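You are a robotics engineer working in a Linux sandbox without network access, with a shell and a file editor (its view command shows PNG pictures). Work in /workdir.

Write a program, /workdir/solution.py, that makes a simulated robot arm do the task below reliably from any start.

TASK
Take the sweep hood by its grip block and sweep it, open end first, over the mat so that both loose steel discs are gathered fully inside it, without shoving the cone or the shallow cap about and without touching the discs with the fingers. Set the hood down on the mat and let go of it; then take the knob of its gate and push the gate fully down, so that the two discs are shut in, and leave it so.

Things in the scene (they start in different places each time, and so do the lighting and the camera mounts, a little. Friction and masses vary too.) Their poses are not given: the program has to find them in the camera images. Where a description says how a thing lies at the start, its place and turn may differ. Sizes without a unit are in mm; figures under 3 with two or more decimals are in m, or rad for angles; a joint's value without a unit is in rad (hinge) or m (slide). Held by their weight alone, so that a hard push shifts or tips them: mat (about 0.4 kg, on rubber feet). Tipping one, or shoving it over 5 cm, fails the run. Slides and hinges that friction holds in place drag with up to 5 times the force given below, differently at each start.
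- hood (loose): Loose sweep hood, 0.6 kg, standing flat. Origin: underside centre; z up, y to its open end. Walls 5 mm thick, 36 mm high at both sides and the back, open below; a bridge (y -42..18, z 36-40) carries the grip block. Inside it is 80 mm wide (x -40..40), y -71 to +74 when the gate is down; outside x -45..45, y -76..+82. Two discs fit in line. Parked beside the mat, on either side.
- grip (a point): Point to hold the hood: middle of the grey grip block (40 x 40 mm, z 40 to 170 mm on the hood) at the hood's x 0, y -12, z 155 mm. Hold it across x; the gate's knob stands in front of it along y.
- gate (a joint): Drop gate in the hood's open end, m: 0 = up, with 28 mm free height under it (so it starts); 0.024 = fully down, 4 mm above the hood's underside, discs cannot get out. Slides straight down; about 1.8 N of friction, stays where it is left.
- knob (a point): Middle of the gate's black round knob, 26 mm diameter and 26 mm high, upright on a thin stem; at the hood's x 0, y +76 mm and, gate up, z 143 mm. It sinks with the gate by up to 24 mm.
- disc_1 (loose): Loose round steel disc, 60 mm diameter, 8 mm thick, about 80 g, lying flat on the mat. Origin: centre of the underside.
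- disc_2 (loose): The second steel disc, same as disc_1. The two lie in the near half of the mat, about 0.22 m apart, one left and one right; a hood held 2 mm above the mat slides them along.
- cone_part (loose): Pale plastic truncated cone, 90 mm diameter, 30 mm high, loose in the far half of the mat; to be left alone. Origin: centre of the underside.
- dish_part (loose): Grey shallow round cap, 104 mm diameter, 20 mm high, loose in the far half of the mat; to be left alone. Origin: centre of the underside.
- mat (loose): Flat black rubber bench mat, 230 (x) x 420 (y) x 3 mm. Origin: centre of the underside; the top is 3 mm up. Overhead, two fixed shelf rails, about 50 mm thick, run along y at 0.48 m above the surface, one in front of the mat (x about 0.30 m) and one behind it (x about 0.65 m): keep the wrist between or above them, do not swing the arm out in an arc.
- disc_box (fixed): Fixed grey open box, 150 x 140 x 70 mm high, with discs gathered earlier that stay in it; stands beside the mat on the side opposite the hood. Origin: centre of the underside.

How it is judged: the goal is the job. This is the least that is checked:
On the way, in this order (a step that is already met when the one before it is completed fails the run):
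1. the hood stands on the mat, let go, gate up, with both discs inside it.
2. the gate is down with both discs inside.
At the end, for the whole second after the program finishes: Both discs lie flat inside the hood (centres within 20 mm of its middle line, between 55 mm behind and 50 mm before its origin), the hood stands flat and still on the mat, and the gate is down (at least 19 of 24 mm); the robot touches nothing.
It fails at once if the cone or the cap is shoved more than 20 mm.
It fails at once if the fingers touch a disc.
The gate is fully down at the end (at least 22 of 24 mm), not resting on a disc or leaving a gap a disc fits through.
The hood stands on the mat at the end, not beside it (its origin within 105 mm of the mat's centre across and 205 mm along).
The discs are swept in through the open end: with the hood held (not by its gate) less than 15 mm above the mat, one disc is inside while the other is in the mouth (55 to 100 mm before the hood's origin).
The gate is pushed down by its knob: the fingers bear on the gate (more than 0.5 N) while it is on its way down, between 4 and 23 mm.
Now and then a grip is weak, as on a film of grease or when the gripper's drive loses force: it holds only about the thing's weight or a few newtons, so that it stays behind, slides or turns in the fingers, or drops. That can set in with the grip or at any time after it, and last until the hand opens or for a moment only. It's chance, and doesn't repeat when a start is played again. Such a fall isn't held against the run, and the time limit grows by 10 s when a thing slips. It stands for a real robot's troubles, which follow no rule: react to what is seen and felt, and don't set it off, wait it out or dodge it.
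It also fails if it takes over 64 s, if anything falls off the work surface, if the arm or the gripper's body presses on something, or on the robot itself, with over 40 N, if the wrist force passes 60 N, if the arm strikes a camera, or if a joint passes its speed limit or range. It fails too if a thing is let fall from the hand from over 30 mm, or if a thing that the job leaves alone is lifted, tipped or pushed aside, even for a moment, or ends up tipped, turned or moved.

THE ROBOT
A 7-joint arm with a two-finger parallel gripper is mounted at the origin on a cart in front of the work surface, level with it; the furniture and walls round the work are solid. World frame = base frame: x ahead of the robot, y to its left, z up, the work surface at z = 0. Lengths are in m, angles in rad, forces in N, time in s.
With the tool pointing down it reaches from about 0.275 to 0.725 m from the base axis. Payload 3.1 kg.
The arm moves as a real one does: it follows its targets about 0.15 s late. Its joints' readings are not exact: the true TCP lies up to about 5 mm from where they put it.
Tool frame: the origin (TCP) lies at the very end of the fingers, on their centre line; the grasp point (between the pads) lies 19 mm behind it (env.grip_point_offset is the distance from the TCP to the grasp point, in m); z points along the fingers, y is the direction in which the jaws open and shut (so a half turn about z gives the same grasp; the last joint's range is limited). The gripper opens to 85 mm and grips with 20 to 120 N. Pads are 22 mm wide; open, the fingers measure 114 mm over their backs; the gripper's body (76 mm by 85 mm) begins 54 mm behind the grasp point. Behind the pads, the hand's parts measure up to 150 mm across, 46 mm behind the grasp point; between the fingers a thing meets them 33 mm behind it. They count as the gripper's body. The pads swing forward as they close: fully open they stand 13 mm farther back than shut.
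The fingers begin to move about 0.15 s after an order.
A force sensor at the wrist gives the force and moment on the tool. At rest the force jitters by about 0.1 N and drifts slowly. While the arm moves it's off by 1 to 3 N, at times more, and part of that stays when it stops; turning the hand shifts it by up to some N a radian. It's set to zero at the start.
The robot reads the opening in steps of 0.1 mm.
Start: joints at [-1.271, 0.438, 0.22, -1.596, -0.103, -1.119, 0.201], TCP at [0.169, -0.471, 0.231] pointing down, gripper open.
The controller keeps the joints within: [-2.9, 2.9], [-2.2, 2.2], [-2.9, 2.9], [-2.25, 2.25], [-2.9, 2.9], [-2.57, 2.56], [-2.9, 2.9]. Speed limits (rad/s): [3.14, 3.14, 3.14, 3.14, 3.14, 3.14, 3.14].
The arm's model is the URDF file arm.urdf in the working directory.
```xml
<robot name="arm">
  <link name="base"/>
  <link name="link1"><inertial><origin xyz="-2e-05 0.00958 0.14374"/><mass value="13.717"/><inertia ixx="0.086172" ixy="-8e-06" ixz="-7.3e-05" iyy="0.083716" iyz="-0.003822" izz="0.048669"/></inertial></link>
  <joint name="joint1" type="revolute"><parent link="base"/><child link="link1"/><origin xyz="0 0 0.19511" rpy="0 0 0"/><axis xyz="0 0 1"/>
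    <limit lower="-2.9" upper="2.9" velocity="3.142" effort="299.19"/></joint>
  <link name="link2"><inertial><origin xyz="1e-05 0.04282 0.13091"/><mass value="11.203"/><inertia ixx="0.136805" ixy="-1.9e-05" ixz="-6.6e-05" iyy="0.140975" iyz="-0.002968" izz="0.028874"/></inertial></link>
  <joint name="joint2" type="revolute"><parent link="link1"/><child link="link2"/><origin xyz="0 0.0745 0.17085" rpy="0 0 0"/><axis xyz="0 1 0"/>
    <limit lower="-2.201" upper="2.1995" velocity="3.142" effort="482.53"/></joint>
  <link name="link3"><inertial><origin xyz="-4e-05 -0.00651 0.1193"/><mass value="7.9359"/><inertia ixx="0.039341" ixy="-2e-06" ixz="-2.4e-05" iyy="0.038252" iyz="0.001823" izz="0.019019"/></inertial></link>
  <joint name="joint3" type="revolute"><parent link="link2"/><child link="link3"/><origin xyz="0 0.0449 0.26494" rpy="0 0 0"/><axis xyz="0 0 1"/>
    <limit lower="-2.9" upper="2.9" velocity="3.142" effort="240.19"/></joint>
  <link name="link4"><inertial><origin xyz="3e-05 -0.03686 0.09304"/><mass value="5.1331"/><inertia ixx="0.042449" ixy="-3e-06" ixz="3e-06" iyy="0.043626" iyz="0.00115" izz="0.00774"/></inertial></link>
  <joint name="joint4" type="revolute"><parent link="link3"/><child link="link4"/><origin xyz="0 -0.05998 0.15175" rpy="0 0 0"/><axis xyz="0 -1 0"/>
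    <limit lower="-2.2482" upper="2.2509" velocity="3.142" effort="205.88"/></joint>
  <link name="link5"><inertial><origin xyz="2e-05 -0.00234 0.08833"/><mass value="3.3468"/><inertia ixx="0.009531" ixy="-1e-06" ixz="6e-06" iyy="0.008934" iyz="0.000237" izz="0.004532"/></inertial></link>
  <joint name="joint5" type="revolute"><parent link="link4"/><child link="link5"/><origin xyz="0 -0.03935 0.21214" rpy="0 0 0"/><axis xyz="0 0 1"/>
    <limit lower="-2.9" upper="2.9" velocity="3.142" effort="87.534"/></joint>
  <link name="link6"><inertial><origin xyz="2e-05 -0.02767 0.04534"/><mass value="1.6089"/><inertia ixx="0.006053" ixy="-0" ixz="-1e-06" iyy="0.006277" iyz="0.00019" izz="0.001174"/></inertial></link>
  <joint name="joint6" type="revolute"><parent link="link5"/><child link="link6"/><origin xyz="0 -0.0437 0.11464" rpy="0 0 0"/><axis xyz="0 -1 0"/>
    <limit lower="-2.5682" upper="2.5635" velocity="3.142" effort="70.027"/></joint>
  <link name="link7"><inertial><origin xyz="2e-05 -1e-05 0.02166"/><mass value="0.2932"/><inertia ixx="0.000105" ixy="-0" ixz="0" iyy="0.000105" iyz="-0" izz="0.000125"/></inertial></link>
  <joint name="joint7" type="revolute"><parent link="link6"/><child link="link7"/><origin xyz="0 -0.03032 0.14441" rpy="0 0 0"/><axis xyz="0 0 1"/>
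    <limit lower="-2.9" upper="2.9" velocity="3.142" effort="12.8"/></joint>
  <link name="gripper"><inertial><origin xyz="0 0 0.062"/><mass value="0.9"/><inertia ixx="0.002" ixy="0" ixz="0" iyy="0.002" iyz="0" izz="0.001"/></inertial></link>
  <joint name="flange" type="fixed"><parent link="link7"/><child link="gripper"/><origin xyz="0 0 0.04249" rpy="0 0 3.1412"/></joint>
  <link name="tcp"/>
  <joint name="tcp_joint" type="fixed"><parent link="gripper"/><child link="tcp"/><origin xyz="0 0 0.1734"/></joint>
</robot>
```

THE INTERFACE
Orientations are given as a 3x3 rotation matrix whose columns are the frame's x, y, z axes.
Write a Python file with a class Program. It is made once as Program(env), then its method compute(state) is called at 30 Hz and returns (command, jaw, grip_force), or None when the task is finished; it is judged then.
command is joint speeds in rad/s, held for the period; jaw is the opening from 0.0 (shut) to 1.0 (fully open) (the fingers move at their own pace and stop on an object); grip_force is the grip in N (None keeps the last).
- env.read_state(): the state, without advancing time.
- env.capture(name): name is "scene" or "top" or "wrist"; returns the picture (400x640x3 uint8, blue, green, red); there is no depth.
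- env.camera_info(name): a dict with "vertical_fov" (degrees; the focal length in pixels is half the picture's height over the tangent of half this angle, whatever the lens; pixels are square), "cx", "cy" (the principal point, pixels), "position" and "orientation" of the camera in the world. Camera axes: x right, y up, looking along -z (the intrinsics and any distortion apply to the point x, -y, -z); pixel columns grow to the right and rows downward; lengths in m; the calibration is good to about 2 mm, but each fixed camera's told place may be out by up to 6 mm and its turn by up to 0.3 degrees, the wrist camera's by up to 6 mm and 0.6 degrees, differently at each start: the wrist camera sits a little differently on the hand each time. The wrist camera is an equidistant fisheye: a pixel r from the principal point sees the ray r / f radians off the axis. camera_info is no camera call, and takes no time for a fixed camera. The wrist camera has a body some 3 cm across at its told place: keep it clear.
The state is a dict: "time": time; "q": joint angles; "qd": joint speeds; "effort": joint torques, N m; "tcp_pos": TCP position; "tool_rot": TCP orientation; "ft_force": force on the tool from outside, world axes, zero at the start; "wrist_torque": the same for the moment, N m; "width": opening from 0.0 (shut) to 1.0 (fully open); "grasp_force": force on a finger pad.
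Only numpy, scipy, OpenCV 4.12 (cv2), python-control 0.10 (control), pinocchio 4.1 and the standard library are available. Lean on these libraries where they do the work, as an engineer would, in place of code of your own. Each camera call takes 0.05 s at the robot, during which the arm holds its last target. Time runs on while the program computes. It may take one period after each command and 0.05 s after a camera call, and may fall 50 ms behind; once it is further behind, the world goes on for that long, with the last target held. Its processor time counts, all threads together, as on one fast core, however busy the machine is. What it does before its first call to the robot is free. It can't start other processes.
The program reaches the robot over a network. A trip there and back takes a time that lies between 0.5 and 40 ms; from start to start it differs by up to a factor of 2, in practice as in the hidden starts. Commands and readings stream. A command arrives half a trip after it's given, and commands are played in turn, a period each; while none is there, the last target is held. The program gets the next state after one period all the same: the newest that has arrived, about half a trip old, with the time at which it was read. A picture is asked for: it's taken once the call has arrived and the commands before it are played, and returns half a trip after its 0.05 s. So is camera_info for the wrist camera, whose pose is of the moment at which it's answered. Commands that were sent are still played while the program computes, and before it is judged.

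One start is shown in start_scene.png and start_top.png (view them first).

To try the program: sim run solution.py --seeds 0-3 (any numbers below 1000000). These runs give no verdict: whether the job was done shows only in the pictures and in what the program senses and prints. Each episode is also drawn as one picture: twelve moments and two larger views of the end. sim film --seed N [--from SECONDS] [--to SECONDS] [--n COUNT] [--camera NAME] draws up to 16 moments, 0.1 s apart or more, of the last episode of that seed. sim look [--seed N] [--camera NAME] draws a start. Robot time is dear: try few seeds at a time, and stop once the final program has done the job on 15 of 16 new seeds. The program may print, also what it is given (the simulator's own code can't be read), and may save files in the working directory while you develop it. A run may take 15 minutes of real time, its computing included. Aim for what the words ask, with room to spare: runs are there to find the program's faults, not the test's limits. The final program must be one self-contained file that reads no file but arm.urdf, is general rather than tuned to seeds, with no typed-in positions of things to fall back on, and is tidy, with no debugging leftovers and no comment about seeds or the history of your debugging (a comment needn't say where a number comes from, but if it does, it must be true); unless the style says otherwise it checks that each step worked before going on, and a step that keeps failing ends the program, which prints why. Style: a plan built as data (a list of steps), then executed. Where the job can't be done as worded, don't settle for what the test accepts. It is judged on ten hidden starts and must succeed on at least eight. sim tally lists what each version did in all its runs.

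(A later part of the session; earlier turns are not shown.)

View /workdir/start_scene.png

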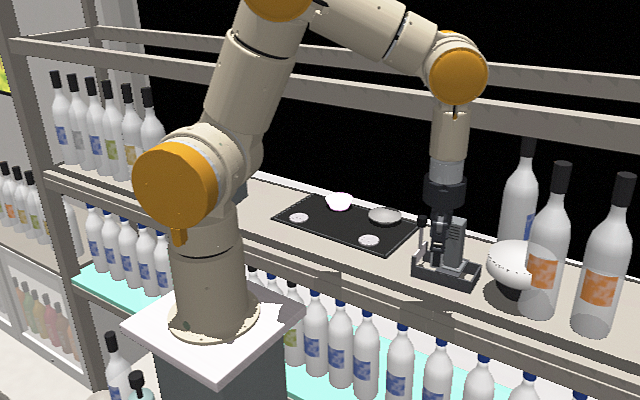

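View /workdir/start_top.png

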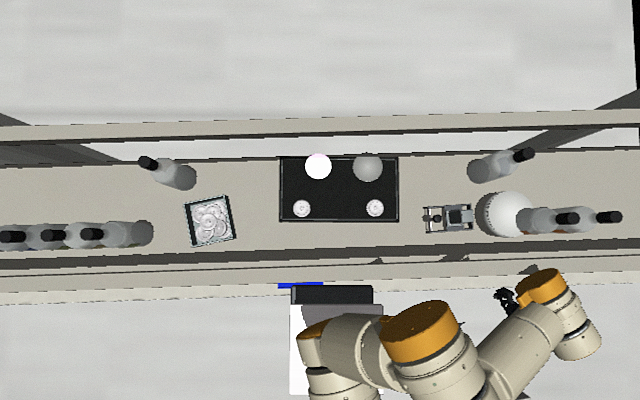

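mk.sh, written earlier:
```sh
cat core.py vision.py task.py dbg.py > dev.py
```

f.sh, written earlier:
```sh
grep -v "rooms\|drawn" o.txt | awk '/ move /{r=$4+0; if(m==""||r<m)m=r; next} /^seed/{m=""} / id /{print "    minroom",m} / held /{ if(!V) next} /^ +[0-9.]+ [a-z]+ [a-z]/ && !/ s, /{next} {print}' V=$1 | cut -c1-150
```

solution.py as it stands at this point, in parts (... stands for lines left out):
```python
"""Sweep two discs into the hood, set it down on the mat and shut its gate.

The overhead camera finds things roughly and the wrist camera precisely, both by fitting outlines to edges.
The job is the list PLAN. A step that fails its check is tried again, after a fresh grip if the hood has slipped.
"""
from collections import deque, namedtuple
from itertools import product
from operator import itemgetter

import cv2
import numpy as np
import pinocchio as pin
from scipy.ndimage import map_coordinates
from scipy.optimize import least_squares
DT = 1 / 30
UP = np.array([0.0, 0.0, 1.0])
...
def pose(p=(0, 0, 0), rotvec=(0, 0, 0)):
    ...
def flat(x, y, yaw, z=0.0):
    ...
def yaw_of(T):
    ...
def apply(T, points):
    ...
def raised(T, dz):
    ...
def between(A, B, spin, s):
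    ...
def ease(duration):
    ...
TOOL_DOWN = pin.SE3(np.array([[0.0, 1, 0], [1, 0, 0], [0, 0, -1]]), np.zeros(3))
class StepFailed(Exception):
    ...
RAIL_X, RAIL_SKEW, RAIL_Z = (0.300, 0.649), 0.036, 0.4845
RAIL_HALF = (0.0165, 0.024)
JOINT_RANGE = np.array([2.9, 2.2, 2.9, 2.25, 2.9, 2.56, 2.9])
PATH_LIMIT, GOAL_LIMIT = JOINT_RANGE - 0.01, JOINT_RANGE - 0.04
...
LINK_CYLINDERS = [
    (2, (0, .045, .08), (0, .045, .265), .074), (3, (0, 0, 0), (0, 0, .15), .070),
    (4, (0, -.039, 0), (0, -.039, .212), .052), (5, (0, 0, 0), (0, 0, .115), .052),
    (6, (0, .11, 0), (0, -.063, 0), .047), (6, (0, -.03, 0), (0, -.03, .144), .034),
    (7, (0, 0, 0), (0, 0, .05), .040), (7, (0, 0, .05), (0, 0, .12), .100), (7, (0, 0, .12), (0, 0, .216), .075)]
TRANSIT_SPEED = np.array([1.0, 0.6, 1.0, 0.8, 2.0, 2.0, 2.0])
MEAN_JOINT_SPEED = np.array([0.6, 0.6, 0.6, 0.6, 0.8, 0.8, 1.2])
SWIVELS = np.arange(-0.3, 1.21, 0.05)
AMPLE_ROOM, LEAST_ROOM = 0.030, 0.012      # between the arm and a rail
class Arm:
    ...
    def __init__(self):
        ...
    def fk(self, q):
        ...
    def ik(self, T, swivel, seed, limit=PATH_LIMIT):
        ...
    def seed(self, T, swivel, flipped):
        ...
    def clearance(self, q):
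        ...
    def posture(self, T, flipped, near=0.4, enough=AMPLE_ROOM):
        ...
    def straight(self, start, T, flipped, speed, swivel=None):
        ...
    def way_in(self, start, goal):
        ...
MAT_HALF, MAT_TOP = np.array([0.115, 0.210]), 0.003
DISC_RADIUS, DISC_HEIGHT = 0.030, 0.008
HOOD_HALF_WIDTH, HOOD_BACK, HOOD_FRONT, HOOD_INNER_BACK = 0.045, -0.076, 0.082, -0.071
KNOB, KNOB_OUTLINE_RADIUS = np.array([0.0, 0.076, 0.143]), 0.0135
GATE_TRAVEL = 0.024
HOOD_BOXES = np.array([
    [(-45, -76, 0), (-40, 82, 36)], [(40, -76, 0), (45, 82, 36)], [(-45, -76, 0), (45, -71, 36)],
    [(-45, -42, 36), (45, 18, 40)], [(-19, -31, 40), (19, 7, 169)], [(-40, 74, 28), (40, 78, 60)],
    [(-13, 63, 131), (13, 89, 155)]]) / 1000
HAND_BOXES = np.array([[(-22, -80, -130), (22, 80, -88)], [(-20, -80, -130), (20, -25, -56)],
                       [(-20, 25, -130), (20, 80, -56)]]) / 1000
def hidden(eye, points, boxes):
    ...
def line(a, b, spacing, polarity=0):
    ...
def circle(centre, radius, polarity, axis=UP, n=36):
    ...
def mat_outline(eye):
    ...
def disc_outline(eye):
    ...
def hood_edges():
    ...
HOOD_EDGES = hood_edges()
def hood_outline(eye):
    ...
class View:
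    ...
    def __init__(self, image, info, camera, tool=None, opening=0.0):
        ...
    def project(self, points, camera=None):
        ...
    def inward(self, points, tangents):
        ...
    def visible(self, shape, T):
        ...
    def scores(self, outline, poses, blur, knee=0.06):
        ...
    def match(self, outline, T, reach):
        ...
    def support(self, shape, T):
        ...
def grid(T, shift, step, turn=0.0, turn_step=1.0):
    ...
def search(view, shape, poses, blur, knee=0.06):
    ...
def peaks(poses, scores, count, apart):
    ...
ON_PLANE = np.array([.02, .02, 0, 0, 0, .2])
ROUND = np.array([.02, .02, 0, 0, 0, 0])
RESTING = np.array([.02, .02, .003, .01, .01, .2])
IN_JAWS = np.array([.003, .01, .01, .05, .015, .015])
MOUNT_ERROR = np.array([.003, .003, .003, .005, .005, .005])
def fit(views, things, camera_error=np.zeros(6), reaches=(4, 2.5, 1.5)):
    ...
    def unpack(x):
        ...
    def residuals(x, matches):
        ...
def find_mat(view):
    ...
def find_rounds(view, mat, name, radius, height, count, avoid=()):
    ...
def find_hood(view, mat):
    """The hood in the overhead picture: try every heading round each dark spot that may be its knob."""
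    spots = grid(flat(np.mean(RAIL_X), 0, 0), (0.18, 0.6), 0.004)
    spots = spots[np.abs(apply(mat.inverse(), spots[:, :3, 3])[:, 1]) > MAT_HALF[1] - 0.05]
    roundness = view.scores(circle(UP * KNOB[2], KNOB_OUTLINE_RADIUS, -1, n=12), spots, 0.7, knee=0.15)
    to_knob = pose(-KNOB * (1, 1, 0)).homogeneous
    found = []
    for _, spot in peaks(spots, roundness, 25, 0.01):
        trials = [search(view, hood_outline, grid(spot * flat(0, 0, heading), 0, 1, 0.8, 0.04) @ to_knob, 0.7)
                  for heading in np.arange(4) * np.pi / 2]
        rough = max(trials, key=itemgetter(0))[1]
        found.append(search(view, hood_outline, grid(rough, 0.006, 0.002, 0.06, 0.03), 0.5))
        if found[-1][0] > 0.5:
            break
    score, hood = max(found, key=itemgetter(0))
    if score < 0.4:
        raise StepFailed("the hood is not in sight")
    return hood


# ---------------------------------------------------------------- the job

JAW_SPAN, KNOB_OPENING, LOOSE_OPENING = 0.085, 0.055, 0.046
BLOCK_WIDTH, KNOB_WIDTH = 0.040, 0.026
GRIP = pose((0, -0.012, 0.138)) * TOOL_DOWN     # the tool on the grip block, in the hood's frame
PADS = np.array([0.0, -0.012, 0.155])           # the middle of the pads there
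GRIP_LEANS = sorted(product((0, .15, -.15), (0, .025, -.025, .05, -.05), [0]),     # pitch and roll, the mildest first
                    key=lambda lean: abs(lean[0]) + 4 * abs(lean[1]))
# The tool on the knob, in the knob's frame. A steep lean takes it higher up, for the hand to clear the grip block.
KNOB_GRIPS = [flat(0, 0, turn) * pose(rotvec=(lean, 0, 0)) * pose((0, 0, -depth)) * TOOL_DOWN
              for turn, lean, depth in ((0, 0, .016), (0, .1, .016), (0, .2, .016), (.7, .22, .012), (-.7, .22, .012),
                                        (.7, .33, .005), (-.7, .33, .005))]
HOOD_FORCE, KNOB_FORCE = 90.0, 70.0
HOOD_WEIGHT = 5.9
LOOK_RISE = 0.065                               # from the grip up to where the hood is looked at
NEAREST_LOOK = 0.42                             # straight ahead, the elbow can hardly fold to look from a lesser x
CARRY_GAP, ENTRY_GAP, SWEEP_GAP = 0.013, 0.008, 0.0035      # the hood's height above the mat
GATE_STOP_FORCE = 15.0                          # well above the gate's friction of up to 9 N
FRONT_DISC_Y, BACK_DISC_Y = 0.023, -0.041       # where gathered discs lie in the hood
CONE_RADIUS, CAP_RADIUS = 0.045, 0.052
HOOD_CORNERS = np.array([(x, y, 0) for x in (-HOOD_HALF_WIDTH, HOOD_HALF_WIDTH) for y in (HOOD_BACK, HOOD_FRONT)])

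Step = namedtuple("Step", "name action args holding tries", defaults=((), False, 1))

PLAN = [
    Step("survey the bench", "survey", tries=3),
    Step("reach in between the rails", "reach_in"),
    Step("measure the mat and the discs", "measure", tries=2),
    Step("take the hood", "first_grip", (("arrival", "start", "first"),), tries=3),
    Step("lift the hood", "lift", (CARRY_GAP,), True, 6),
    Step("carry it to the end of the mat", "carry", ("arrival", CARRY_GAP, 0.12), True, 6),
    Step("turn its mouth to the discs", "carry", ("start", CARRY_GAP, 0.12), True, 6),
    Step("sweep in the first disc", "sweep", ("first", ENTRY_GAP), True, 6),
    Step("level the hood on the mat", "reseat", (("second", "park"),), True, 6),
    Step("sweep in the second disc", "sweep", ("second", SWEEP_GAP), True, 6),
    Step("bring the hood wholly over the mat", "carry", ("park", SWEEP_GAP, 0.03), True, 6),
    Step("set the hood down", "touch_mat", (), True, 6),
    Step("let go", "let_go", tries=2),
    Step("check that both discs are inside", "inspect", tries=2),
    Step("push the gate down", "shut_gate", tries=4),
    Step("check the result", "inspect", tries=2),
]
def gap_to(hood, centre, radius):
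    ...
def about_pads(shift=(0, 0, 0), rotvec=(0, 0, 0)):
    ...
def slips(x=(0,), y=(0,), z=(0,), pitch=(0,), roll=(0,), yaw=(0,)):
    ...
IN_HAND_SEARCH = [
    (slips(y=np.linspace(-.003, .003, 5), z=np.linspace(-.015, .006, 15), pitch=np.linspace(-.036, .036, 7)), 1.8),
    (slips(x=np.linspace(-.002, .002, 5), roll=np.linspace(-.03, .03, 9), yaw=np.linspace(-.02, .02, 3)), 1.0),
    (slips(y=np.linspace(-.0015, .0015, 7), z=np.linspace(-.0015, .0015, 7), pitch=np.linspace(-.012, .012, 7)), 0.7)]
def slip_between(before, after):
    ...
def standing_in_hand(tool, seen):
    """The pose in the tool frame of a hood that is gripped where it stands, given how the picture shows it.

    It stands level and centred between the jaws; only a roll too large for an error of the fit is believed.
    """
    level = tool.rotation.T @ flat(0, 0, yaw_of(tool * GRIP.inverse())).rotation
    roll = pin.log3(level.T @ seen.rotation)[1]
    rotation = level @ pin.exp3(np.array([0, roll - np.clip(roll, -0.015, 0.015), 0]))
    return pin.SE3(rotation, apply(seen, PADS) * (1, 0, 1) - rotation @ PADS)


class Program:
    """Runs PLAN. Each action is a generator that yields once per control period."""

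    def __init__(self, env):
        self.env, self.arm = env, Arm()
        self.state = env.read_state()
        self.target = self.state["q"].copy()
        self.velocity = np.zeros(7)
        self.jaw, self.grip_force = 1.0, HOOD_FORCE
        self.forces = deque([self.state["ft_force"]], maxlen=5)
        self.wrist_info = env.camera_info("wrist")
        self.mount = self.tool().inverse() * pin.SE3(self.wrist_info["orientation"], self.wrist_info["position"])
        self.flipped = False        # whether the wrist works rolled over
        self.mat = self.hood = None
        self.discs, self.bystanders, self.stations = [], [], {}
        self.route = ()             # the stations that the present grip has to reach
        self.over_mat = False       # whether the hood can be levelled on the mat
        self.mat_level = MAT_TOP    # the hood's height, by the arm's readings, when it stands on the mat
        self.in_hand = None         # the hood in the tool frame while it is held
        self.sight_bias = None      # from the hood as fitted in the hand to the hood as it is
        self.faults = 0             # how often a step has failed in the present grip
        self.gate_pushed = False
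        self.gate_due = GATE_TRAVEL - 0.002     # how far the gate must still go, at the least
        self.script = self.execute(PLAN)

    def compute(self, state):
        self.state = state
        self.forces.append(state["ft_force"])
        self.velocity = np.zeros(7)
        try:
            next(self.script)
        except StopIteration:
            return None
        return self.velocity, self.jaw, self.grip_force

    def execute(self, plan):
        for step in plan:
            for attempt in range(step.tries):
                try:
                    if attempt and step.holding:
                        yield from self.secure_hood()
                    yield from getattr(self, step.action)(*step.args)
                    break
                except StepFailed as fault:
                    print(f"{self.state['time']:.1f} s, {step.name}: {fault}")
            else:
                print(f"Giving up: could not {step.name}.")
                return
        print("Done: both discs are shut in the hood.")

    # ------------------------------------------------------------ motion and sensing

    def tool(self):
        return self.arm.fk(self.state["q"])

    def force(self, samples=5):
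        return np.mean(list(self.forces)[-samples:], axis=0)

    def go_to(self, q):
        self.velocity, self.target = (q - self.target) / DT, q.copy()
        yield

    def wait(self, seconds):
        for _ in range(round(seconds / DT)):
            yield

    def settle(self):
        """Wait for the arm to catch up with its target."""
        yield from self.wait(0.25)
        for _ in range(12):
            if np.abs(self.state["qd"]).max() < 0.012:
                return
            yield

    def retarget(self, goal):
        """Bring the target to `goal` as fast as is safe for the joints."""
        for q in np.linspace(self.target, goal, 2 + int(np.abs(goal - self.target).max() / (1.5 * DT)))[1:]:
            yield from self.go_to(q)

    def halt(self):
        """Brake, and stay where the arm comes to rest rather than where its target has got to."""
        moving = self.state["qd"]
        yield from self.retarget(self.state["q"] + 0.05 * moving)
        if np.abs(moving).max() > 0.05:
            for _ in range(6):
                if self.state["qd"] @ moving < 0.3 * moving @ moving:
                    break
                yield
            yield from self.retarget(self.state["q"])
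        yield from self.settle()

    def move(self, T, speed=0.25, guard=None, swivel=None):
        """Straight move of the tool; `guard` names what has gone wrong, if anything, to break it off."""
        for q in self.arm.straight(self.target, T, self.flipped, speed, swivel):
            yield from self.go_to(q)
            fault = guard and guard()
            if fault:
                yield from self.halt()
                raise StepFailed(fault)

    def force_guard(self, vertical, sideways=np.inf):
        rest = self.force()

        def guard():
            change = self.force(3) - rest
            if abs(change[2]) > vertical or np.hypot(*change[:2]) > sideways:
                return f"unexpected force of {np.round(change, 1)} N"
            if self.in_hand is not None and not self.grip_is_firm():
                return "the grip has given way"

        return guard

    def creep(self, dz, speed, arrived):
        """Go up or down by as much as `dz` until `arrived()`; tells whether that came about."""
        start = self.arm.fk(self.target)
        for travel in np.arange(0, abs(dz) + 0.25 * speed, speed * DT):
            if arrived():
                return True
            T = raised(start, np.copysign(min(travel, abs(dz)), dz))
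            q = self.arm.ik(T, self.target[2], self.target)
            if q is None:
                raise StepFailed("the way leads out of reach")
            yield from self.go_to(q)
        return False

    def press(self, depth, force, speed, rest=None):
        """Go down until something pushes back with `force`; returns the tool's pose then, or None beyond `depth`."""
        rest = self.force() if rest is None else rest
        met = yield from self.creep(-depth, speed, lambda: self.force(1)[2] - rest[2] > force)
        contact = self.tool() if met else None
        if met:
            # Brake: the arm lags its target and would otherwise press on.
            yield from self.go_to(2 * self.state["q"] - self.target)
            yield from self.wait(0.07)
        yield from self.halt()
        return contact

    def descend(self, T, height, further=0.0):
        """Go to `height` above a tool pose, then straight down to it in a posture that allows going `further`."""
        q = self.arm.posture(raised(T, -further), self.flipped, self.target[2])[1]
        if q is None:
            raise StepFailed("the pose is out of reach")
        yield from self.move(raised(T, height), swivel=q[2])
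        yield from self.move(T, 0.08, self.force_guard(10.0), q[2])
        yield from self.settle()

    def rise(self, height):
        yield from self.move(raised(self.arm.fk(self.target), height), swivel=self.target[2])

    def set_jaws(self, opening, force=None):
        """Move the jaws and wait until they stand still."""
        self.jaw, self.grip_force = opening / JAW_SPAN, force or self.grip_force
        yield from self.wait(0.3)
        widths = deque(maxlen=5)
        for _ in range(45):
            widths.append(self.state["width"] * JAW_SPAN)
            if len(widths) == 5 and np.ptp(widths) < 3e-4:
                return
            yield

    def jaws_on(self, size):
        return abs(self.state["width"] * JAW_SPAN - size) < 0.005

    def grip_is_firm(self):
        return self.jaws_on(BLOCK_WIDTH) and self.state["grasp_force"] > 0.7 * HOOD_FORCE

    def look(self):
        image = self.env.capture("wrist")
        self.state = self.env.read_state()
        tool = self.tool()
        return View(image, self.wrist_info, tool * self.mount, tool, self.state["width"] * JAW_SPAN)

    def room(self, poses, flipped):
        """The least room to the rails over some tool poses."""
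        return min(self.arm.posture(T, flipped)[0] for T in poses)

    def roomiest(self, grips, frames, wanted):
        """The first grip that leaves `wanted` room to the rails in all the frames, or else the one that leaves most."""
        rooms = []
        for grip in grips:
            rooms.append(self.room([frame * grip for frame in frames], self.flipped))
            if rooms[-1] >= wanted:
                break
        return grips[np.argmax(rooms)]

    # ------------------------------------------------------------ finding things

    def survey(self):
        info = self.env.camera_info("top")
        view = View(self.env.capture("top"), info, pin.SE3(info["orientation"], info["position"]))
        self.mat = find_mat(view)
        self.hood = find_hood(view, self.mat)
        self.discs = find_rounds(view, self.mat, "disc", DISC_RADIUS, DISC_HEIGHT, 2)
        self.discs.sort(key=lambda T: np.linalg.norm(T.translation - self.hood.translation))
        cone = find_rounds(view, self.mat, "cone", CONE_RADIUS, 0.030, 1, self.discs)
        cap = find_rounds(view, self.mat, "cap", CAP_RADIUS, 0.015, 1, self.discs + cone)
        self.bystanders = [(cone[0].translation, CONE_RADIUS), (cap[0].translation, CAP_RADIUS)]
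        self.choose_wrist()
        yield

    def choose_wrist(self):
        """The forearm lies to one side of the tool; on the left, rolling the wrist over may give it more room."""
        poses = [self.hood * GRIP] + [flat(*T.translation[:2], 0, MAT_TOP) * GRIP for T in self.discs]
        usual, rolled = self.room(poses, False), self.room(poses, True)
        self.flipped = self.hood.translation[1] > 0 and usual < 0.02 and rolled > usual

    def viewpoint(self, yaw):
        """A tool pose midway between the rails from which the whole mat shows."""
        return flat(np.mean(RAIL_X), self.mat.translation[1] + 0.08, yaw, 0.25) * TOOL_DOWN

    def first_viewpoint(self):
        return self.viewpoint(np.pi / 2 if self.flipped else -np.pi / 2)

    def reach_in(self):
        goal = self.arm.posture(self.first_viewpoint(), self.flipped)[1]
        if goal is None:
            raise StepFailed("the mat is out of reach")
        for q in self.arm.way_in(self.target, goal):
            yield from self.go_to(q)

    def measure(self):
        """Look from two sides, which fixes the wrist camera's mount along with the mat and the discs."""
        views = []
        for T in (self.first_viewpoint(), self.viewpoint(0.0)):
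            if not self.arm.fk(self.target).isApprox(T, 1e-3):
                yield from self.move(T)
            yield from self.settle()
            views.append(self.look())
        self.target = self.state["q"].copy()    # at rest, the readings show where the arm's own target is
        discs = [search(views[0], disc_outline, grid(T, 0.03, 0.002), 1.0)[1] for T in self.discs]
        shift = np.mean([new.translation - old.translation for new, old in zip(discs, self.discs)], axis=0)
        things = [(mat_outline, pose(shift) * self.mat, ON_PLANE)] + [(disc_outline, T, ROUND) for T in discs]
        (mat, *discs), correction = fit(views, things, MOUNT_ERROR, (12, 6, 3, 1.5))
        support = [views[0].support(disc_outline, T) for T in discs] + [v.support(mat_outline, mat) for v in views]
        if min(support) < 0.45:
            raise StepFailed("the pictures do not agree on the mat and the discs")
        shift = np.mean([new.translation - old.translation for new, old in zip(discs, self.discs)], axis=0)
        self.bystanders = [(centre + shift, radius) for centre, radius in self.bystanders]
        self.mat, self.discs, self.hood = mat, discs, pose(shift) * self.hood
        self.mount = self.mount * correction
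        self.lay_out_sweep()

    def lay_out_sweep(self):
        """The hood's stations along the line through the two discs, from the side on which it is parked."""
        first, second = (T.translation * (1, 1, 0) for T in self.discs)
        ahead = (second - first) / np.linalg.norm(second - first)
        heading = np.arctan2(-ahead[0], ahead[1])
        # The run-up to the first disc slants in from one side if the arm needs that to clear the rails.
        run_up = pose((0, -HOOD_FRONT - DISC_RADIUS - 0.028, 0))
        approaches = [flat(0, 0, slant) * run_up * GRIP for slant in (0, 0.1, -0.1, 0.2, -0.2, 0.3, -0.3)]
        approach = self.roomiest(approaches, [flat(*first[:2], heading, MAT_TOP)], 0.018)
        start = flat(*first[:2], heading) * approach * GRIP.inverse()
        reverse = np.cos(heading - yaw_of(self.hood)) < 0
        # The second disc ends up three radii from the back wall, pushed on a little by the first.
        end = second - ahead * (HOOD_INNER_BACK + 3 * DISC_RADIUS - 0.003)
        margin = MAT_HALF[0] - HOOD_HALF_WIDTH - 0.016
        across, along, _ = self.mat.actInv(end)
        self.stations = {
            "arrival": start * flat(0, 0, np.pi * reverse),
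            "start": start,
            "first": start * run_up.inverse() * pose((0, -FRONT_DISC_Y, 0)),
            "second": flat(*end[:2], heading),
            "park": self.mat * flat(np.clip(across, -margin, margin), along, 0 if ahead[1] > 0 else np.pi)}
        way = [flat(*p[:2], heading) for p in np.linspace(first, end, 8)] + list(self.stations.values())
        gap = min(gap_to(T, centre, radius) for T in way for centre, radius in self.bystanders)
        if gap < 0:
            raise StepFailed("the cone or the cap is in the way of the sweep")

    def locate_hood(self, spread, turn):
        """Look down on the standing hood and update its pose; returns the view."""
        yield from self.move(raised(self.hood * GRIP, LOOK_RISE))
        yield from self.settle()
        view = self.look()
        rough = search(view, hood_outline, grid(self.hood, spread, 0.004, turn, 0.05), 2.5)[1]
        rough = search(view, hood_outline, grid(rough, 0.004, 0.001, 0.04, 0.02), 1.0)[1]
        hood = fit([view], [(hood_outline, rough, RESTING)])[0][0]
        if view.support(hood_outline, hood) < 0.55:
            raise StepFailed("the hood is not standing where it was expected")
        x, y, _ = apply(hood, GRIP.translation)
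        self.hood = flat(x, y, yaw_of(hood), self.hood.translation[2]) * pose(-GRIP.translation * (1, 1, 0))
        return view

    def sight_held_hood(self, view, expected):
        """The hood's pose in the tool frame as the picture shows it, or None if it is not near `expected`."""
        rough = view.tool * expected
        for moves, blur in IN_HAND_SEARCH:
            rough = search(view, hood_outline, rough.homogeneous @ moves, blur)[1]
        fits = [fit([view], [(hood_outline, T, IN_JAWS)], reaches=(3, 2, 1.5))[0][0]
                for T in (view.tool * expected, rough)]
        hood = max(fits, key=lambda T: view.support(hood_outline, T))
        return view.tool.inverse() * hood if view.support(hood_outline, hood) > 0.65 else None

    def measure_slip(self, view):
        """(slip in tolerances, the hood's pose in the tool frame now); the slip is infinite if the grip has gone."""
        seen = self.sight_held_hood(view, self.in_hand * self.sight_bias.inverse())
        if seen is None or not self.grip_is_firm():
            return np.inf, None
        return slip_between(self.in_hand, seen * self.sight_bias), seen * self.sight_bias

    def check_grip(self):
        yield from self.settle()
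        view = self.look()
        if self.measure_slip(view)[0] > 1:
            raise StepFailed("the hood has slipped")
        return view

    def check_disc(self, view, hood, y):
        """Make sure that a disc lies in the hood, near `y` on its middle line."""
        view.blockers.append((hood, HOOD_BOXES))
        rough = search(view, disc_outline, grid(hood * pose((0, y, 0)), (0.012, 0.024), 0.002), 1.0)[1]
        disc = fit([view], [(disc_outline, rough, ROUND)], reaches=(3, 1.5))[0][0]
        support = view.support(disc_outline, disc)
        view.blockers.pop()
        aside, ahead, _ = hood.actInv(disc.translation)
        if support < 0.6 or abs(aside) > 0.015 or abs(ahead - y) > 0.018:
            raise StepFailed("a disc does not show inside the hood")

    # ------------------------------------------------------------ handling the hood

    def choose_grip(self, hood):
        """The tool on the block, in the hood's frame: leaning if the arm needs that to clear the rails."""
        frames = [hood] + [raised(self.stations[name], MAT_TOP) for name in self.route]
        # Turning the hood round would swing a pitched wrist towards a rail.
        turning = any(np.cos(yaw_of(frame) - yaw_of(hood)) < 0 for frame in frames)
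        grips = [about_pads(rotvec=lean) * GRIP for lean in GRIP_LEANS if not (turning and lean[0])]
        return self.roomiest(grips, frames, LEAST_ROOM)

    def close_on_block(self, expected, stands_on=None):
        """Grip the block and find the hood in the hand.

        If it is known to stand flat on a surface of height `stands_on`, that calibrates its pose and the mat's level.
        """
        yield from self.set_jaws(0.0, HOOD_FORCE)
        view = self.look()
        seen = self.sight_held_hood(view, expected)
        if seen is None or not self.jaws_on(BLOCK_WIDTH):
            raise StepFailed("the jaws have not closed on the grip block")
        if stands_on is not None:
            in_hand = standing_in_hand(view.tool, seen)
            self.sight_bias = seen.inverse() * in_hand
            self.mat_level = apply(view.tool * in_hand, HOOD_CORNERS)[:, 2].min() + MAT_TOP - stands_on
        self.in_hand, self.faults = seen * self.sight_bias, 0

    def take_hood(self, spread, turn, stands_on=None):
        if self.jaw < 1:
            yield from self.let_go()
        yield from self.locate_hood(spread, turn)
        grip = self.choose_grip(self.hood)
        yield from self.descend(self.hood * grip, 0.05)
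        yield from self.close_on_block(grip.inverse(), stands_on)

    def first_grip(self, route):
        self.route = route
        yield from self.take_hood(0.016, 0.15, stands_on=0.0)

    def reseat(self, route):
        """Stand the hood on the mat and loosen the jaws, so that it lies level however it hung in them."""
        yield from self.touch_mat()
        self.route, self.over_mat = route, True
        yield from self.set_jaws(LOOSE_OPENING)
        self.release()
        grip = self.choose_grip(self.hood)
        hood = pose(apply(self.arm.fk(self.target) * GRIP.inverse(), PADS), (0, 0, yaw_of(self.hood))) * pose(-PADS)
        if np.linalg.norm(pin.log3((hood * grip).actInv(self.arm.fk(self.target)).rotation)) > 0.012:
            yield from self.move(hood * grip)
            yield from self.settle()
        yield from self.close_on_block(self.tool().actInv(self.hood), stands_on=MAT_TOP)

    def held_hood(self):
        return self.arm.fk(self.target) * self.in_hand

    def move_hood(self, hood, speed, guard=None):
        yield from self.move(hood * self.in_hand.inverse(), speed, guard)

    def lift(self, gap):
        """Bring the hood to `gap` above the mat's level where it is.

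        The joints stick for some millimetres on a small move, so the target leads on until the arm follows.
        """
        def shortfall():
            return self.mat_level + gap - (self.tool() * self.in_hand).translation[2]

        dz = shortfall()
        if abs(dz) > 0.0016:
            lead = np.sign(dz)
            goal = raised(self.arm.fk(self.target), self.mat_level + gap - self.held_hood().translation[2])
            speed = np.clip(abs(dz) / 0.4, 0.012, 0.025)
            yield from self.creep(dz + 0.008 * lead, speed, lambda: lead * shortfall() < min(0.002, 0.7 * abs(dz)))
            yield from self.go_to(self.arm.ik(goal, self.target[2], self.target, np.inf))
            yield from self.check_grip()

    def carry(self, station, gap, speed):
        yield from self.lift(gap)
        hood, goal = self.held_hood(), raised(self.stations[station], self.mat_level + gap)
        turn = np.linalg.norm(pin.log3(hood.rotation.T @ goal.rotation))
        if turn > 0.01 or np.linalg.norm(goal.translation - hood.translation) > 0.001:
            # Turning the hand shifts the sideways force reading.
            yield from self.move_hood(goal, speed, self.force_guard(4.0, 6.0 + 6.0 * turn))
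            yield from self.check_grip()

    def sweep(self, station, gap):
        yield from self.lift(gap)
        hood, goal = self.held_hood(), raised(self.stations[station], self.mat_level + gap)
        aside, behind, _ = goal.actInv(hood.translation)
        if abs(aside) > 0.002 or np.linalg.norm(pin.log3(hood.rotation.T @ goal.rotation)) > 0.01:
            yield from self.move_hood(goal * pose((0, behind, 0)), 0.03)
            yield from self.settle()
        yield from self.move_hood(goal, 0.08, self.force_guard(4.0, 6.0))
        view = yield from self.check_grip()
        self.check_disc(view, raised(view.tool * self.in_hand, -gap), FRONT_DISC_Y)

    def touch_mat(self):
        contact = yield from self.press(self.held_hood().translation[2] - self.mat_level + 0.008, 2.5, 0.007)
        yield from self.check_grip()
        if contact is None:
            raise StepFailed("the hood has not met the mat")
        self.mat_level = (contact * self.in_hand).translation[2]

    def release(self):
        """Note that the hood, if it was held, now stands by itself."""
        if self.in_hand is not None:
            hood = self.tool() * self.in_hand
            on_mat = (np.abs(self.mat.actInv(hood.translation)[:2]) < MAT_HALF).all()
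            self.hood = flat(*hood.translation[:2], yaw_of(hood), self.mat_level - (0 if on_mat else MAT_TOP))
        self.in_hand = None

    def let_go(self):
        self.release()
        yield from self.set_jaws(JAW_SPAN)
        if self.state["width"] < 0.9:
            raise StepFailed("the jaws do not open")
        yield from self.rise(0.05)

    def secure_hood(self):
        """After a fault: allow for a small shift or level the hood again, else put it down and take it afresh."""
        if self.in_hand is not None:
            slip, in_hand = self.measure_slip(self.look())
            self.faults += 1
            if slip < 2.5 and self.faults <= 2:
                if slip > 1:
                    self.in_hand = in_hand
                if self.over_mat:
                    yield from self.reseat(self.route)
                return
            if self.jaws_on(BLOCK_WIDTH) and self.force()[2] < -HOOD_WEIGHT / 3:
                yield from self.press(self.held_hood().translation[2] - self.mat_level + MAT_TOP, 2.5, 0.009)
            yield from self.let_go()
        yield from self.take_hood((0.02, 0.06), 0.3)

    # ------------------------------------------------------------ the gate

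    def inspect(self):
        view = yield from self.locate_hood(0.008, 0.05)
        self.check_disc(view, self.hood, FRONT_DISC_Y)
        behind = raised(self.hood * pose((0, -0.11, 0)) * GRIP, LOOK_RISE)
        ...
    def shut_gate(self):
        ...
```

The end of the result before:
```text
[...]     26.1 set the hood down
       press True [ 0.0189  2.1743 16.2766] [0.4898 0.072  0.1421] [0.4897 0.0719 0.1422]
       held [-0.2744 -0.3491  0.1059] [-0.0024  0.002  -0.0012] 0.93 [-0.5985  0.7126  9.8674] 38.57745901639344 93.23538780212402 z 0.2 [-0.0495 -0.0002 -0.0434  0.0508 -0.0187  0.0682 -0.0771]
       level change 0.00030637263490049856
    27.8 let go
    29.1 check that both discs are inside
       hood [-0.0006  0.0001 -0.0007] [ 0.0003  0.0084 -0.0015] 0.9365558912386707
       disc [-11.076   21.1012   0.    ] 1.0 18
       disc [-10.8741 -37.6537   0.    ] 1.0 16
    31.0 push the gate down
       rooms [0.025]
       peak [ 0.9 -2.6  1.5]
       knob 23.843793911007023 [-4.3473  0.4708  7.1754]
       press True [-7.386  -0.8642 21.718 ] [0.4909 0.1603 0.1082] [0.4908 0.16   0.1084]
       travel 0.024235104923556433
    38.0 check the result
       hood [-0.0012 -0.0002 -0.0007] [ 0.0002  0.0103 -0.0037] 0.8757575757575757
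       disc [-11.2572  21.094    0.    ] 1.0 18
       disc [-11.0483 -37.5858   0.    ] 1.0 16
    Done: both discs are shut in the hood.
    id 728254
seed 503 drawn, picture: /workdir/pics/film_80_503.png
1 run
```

```bash
cd /workdir && python3 - <<'E'
import re
s=open('task.py').read()
def rep(a,b):
    global s
    assert s.count(a)==1,(s.count(a),a)
    s=s.replace(a,b)
a=s.index('Step = namedtuple');b=s.index('    Step("let go"')
s=s[:a]+'''Step = namedtuple("Step", "name action args recovery tries", defaults=((), None, 1))

PLAN = [
    Step("survey the bench", "survey", tries=3),
    Step("reach in between the rails", "reach_in"),
    Step("measure the mat and the discs", "measure", tries=2),
    Step("take the hood", "first_grip", (("arrival", "start", "first"),), tries=3),
    Step("lift the hood", "lift", (CARRY_GAP,), "secure_hood", 6),
    Step("carry it to the end of the mat", "carry", ("arrival", CARRY_GAP, 0.12), "secure_hood", 6),
    Step("turn its mouth to the discs", "carry", ("start", CARRY_GAP, 0.12), "secure_hood", 6),
    Step("sweep in the first disc", "sweep", ("first", ENTRY_GAP, 0.08), "secure_hood", 6),
    Step("level the hood on the mat", "reseat", (("second", "park"),), "secure_hood", 6),
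    Step("raise it just clear of the mat", "lift", (SWEEP_GAP,), "level_again", 4),
    Step("sweep in the second disc", "sweep", ("second", SWEEP_GAP, 0.06), "back_off", 4),
    Step("bring the hood wholly over the mat", "carry", ("park", SWEEP_GAP, 0.03), "level_again", 4),
    Step("set the hood down", "touch_mat", (), "secure_hood", 4),
'''+s[b:]
rep('''                    if attempt and step.holding:
                        yield from self.secure_hood()
''','''                    if attempt and step.recovery:
                        yield from getattr(self, step.recovery)()
''')
rep('''        self.over_mat = False       # whether the hood can be levelled on the mat
''','')
rep("self.route, self.over_mat = route, True","self.route = route")
rep("def sweep(self, station, gap):","def sweep(self, station, gap, speed):")
rep("self.move_hood(goal, 0.08, self.force_guard(4.0, 6.0))","self.move_hood(goal, speed, self.force_guard(4.0, 6.0))")
rep("self.check_disc(view, raised(view.tool * self.in_hand, -gap), FRONT_DISC_Y)","self.check_disc(view, view.tool * self.in_hand, FRONT_DISC_Y, gap)")
rep('''    def check_disc(self, view, hood, y):
        """Make sure that a disc lies in the hood, near `y` on its middle line."""
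        view.blockers.append((hood, HOOD_BOXES))
        rough = search(view, disc_outline, grid(hood * pose((0, y, 0)), (0.012, 0.024), 0.002), 1.0)[1]
''','''    def check_disc(self, view, hood, y, gap=0.0, reach=0.018):
        """The place of the disc that must lie in the hood, within `reach` of `y` on its middle line."""
        view.blockers.append((hood, HOOD_BOXES))
        rough = search(view, disc_outline, grid(hood * pose((0, y, -gap)), (0.012, reach + 0.006), 0.002), 1.0)[1]
''')
rep('''abs(ahead - y) > 0.018:
            raise StepFailed("a disc does not show inside the hood")
''','''abs(ahead - y) > reach:
            raise StepFailed("a disc does not show inside the hood")
        return disc.translation
''')
a=s.index('    def secure_hood');b=s.index('    # ------------------------------------------------------------ the gate')
s=s[:a]+'''    # ------------------------------------------------------------ recovering from faults

    def secure_hood(self):
        """Allow for a small shift or two in a firm grip, else put the hood down and take it afresh."""
        if self.in_hand is not None:
            slip, in_hand = self.measure_slip(self.look())
            self.faults += 1
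            if slip < 2.5 and self.faults <= 2:
                if slip > 1:
                    self.in_hand = in_hand
                return
            if self.jaws_on(BLOCK_WIDTH) and self.force()[2] < -HOOD_WEIGHT / 3:
                yield from self.press(self.held_hood().translation[2] - self.mat_level + MAT_TOP, 2.5, 0.009)
            yield from self.let_go()
        yield from self.take_hood((0.02, 0.06), 0.3)

    def level_again(self):
        """Secure the hood; unless that took a fresh grip on it, level it on the mat."""
        yield from self.secure_hood()
        if self.faults:
            yield from self.reseat(self.route)

    def back_off(self):
        """The back wall may have ridden up on the first disc: lift, go back until the disc shows, and level there."""
        yield from self.secure_hood()
        track = self.stations["second"]
        last_seen, hood = (track.actInv(T.translation)[1] for T in (self.discs[0], self.held_hood()))
        self.discs[0] = track * pose((0, max(last_seen, hood + BACK_DISC_Y - 0.02), 0))
        self.stations["first"] = self.discs[0] * pose((0, -FRONT_DISC_Y, 0))
        yield from self.carry("first", CARRY_GAP, 0.08)
        view = self.look()
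        disc = self.check_disc(view, view.tool * self.in_hand, FRONT_DISC_Y, CARRY_GAP, reach=0.03)
        aside = self.stations["first"].actInv(disc)[0]
        if abs(aside) > 0.004:
            self.stations["first"] *= pose((aside, 0, 0))
            yield from self.carry("first", CARRY_GAP, 0.08)
        yield from self.reseat(self.route)

'''+s[b:]
open('task.py','w').write(s)
s=open('core.py').read()
rep("A step that fails its check is tried again, after a fresh grip if the hood has slipped.","A step that fails its check is tried again, after its recovery action if it has one.")
open('core.py','w').write(s)
E
sh mk.sh; awk 'length>120{print FILENAME": "FNR}' solution.py; cp dev.py emu.py; cat >> emu.py <<'E'
_c=Program.compute
def compute(self,state):
    r=_c(self,state)
    e=self.__dict__.setdefault('emu',[])
    if r is not None and 'second' in self.route and self.in_hand is not None:
        y=abs(state['tcp_pos'][1])
        if self.flipped:
            if not e: e.append(0); self.mat_level+=.0038; print('EMU high',state['time'])
        else:
            if not e and y<0.07: e.append(state['time']); print('EMU',state['time'])
            if e and state['time']<e[-1]+0.5: return r[0],0.485,r[2]
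    return r
Program.compute=compute
E
sim run emu.py --seeds 503,505 > o.txt; sh f.sh 1 | cut -c1-110 | awk '/^seed|peaks/{p=0;print} /EMU/{p=1} p'
```

```text
seed 503: ran (52.71 s, 2.31 s of it while the program computed)
  peaks (forces smoothed over 0.04 s; joint_speed as a share of its limit): {'wrist_N': 24.57, 'joint_speed': 
    EMU 23.35
    24.2 s, sweep in the second disc: the grip has given way
       peak [-0.7 -0.9 -0.5]
       held [-0.1716 -8.7965 -4.4129] [-0.004   0.0021 -0.0096] 0.91 [-2.1898 -2.6969  9.8762] 38.352517564402
       held [ 0.3948  0.1622 -0.387 ] [ 0.0051 -0.0055  0.0063] 0.98 [ 1.1308 -2.0883 -6.1685] 38.352517564402
       peak [-1.1  2.3 -0.8]
       held [ 0.3663  0.1769 -0.1961] [ 0.0044 -0.0052  0.0059] 0.97 [ 1.0872 -1.8072 -6.5397] 38.352517564402
       disc [  0.6277  42.8755 -13.    ] 1.0 28
       press True [-1.1206  3.4098  9.9401] [ 0.4905 -0.1151  0.1465] [ 0.4903 -0.1153  0.1467]
       held [ 0.2148 -0.0317 -0.1683] [ 0.0028 -0.0046  0.0065] 0.98 [-0.0364  1.5927  3.2407] 38.352517564402
       level change 0.00039751140368871236
       held [-0.3656  0.5145 -0.7993] [0.     0.0056 0.0061] 0.95 [ 1.5938 -0.2217  9.1847] 38.24004683840749 
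       bias [ 0.0462  0.0276 -0.0032] [ 0.0002 -0.0048  0.0034] level 0.005099316136096738 0.00466338138098718
       held [ 0.1755 -0.1209 -0.0385] [-0.0009 -0.0009  0.0015] 0.96 [ 1.0189 -2.0925 -6.8175] 38.240046838407
       peak [ 0.8 -1.3  1.1]
       held [ 0.178  -0.4217 -0.3308] [-0.0003 -0.0018  0.0006] 0.97 [ 1.4022 -2.9296 -6.5454] 38.240046838407
       disc [ 1.1904 17.7068 -3.5   ] 1.0 21
       peak [-2.   1.4 -0.7]
       held [ 0.0183  0.2144 -0.4243] [ 0.0039 -0.0007 -0.0002] 0.95 [ 0.2385 -1.7131 -6.6814] 38.240046838407
       press True [-0.2091  2.3032 13.9804] [0.49   0.0797 0.147 ] [0.4898 0.0796 0.1472]
       held [-0.3739 -0.0141 -0.1992] [0.0017 0.0027 0.0002] 0.94 [0.0604 0.5846 7.267 ] 38.24004683840749 92.
       level change 0.00022128644806121856
       hood [-0.0006 -0.0001 -0.0003] [-0.0007  0.0088 -0.0049] 0.9333333333333333
       disc [-11.0316  20.1506   0.    ] 1.0 18
       disc [-10.8731 -38.4703   0.    ] 1.0 16
       peak [-0.8 -1.9  1.8]
       knob 23.843793911007023 [-4.4354  0.3663  7.1238]
       press True [-7.0608 -0.6259 22.6893] [0.4912 0.1602 0.1079] [0.4911 0.16   0.1081]
       travel 0.024264317322900603
       hood [-0.0012 -0.0002 -0.0002] [-0.0017  0.0102 -0.0047] 0.8966565349544073
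       disc [-11.2236  19.942    0.    ] 1.0 18
       disc [-11.0212 -38.4982   0.    ] 1.0 16
    Done: both discs are shut in the hood.
    minroom 13
    id 728254
seed 505: ran (45.4 s, 1.77 s of it while the program computed)
  peaks (forces smoothed over 0.04 s; joint_speed as a share of its limit): {'wrist_N': 23.78, 'joint_speed': 
    EMU high 22.0917
       held [ 0.6037 -1.2067 -4.6847] [-0.0051 -0.0041 -0.0024] 0.91 [1.2487 0.0727 6.9323] 38.57745901639344 
       bias [-0.5048  0.8563  0.0695] [0.0055 0.0033 0.0024] level 0.009806247653358554 0.005365176880175875 [
       held [-0.1859 -0.1107  0.0366] [-0.0014  0.0022 -0.0015] 0.90 [ 0.0105 -0.0355 -7.181 ] 38.577459016393
       peak [ 0.7  1.5 -0.8]
       held [-0.2367 -0.5112  0.0667] [-0.0041  0.0012 -0.0008] 0.94 [-0.3829  0.9981 -7.8795] 38.577459016393
       disc [-1.9274 17.0874 -3.5   ] 1.0 21
       peak [0.7 0.1 0.5]
       held [-0.1697 -0.2267  0.3623] [-0.0037  0.0025 -0.0021] 0.92 [ 0.2237 -0.183  -7.2306] 38.577459016393
       press True [-1.5186  1.1135 11.5042] [ 0.4942 -0.0963  0.1421] [ 0.494  -0.0963  0.1422]
       held [0.0603 0.0546 0.0372] [ 0.0006  0.0027 -0.0038] 0.90 [-1.2659  0.8615  4.4214] 38.57745901639344 
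       level change -2.708883106068965e-05
       hood [ 0.0003 -0.0014 -0.0005] [-0.006  -0.0075 -0.0062] 0.9283582089552239
       disc [ 4.4312 19.7953  0.    ] 1.0 21
       disc [  9.2478 -38.3346   0.    ] 1.0 17
       peak [ 0.8  1.1 -1.1]
       knob 23.843793911007023 [ 0.7949 -0.2823  2.8178]
       press True [ 0.2733 -1.8522 23.5457] [ 0.4984 -0.1852  0.1083] [ 0.4984 -0.1851  0.1085]
       travel 0.0244579908037377
       hood [ 0.0011 -0.0011 -0.0012] [-0.0053 -0.0065 -0.0034] 0.9219219219219219
       disc [ 4.2393 20.2192  0.    ] 1.0 21
       disc [  8.9786 -37.9895   0.    ] 1.0 17
    Done: both discs are shut in the hood.
    minroom 23
    id c54fc9
2 run
```

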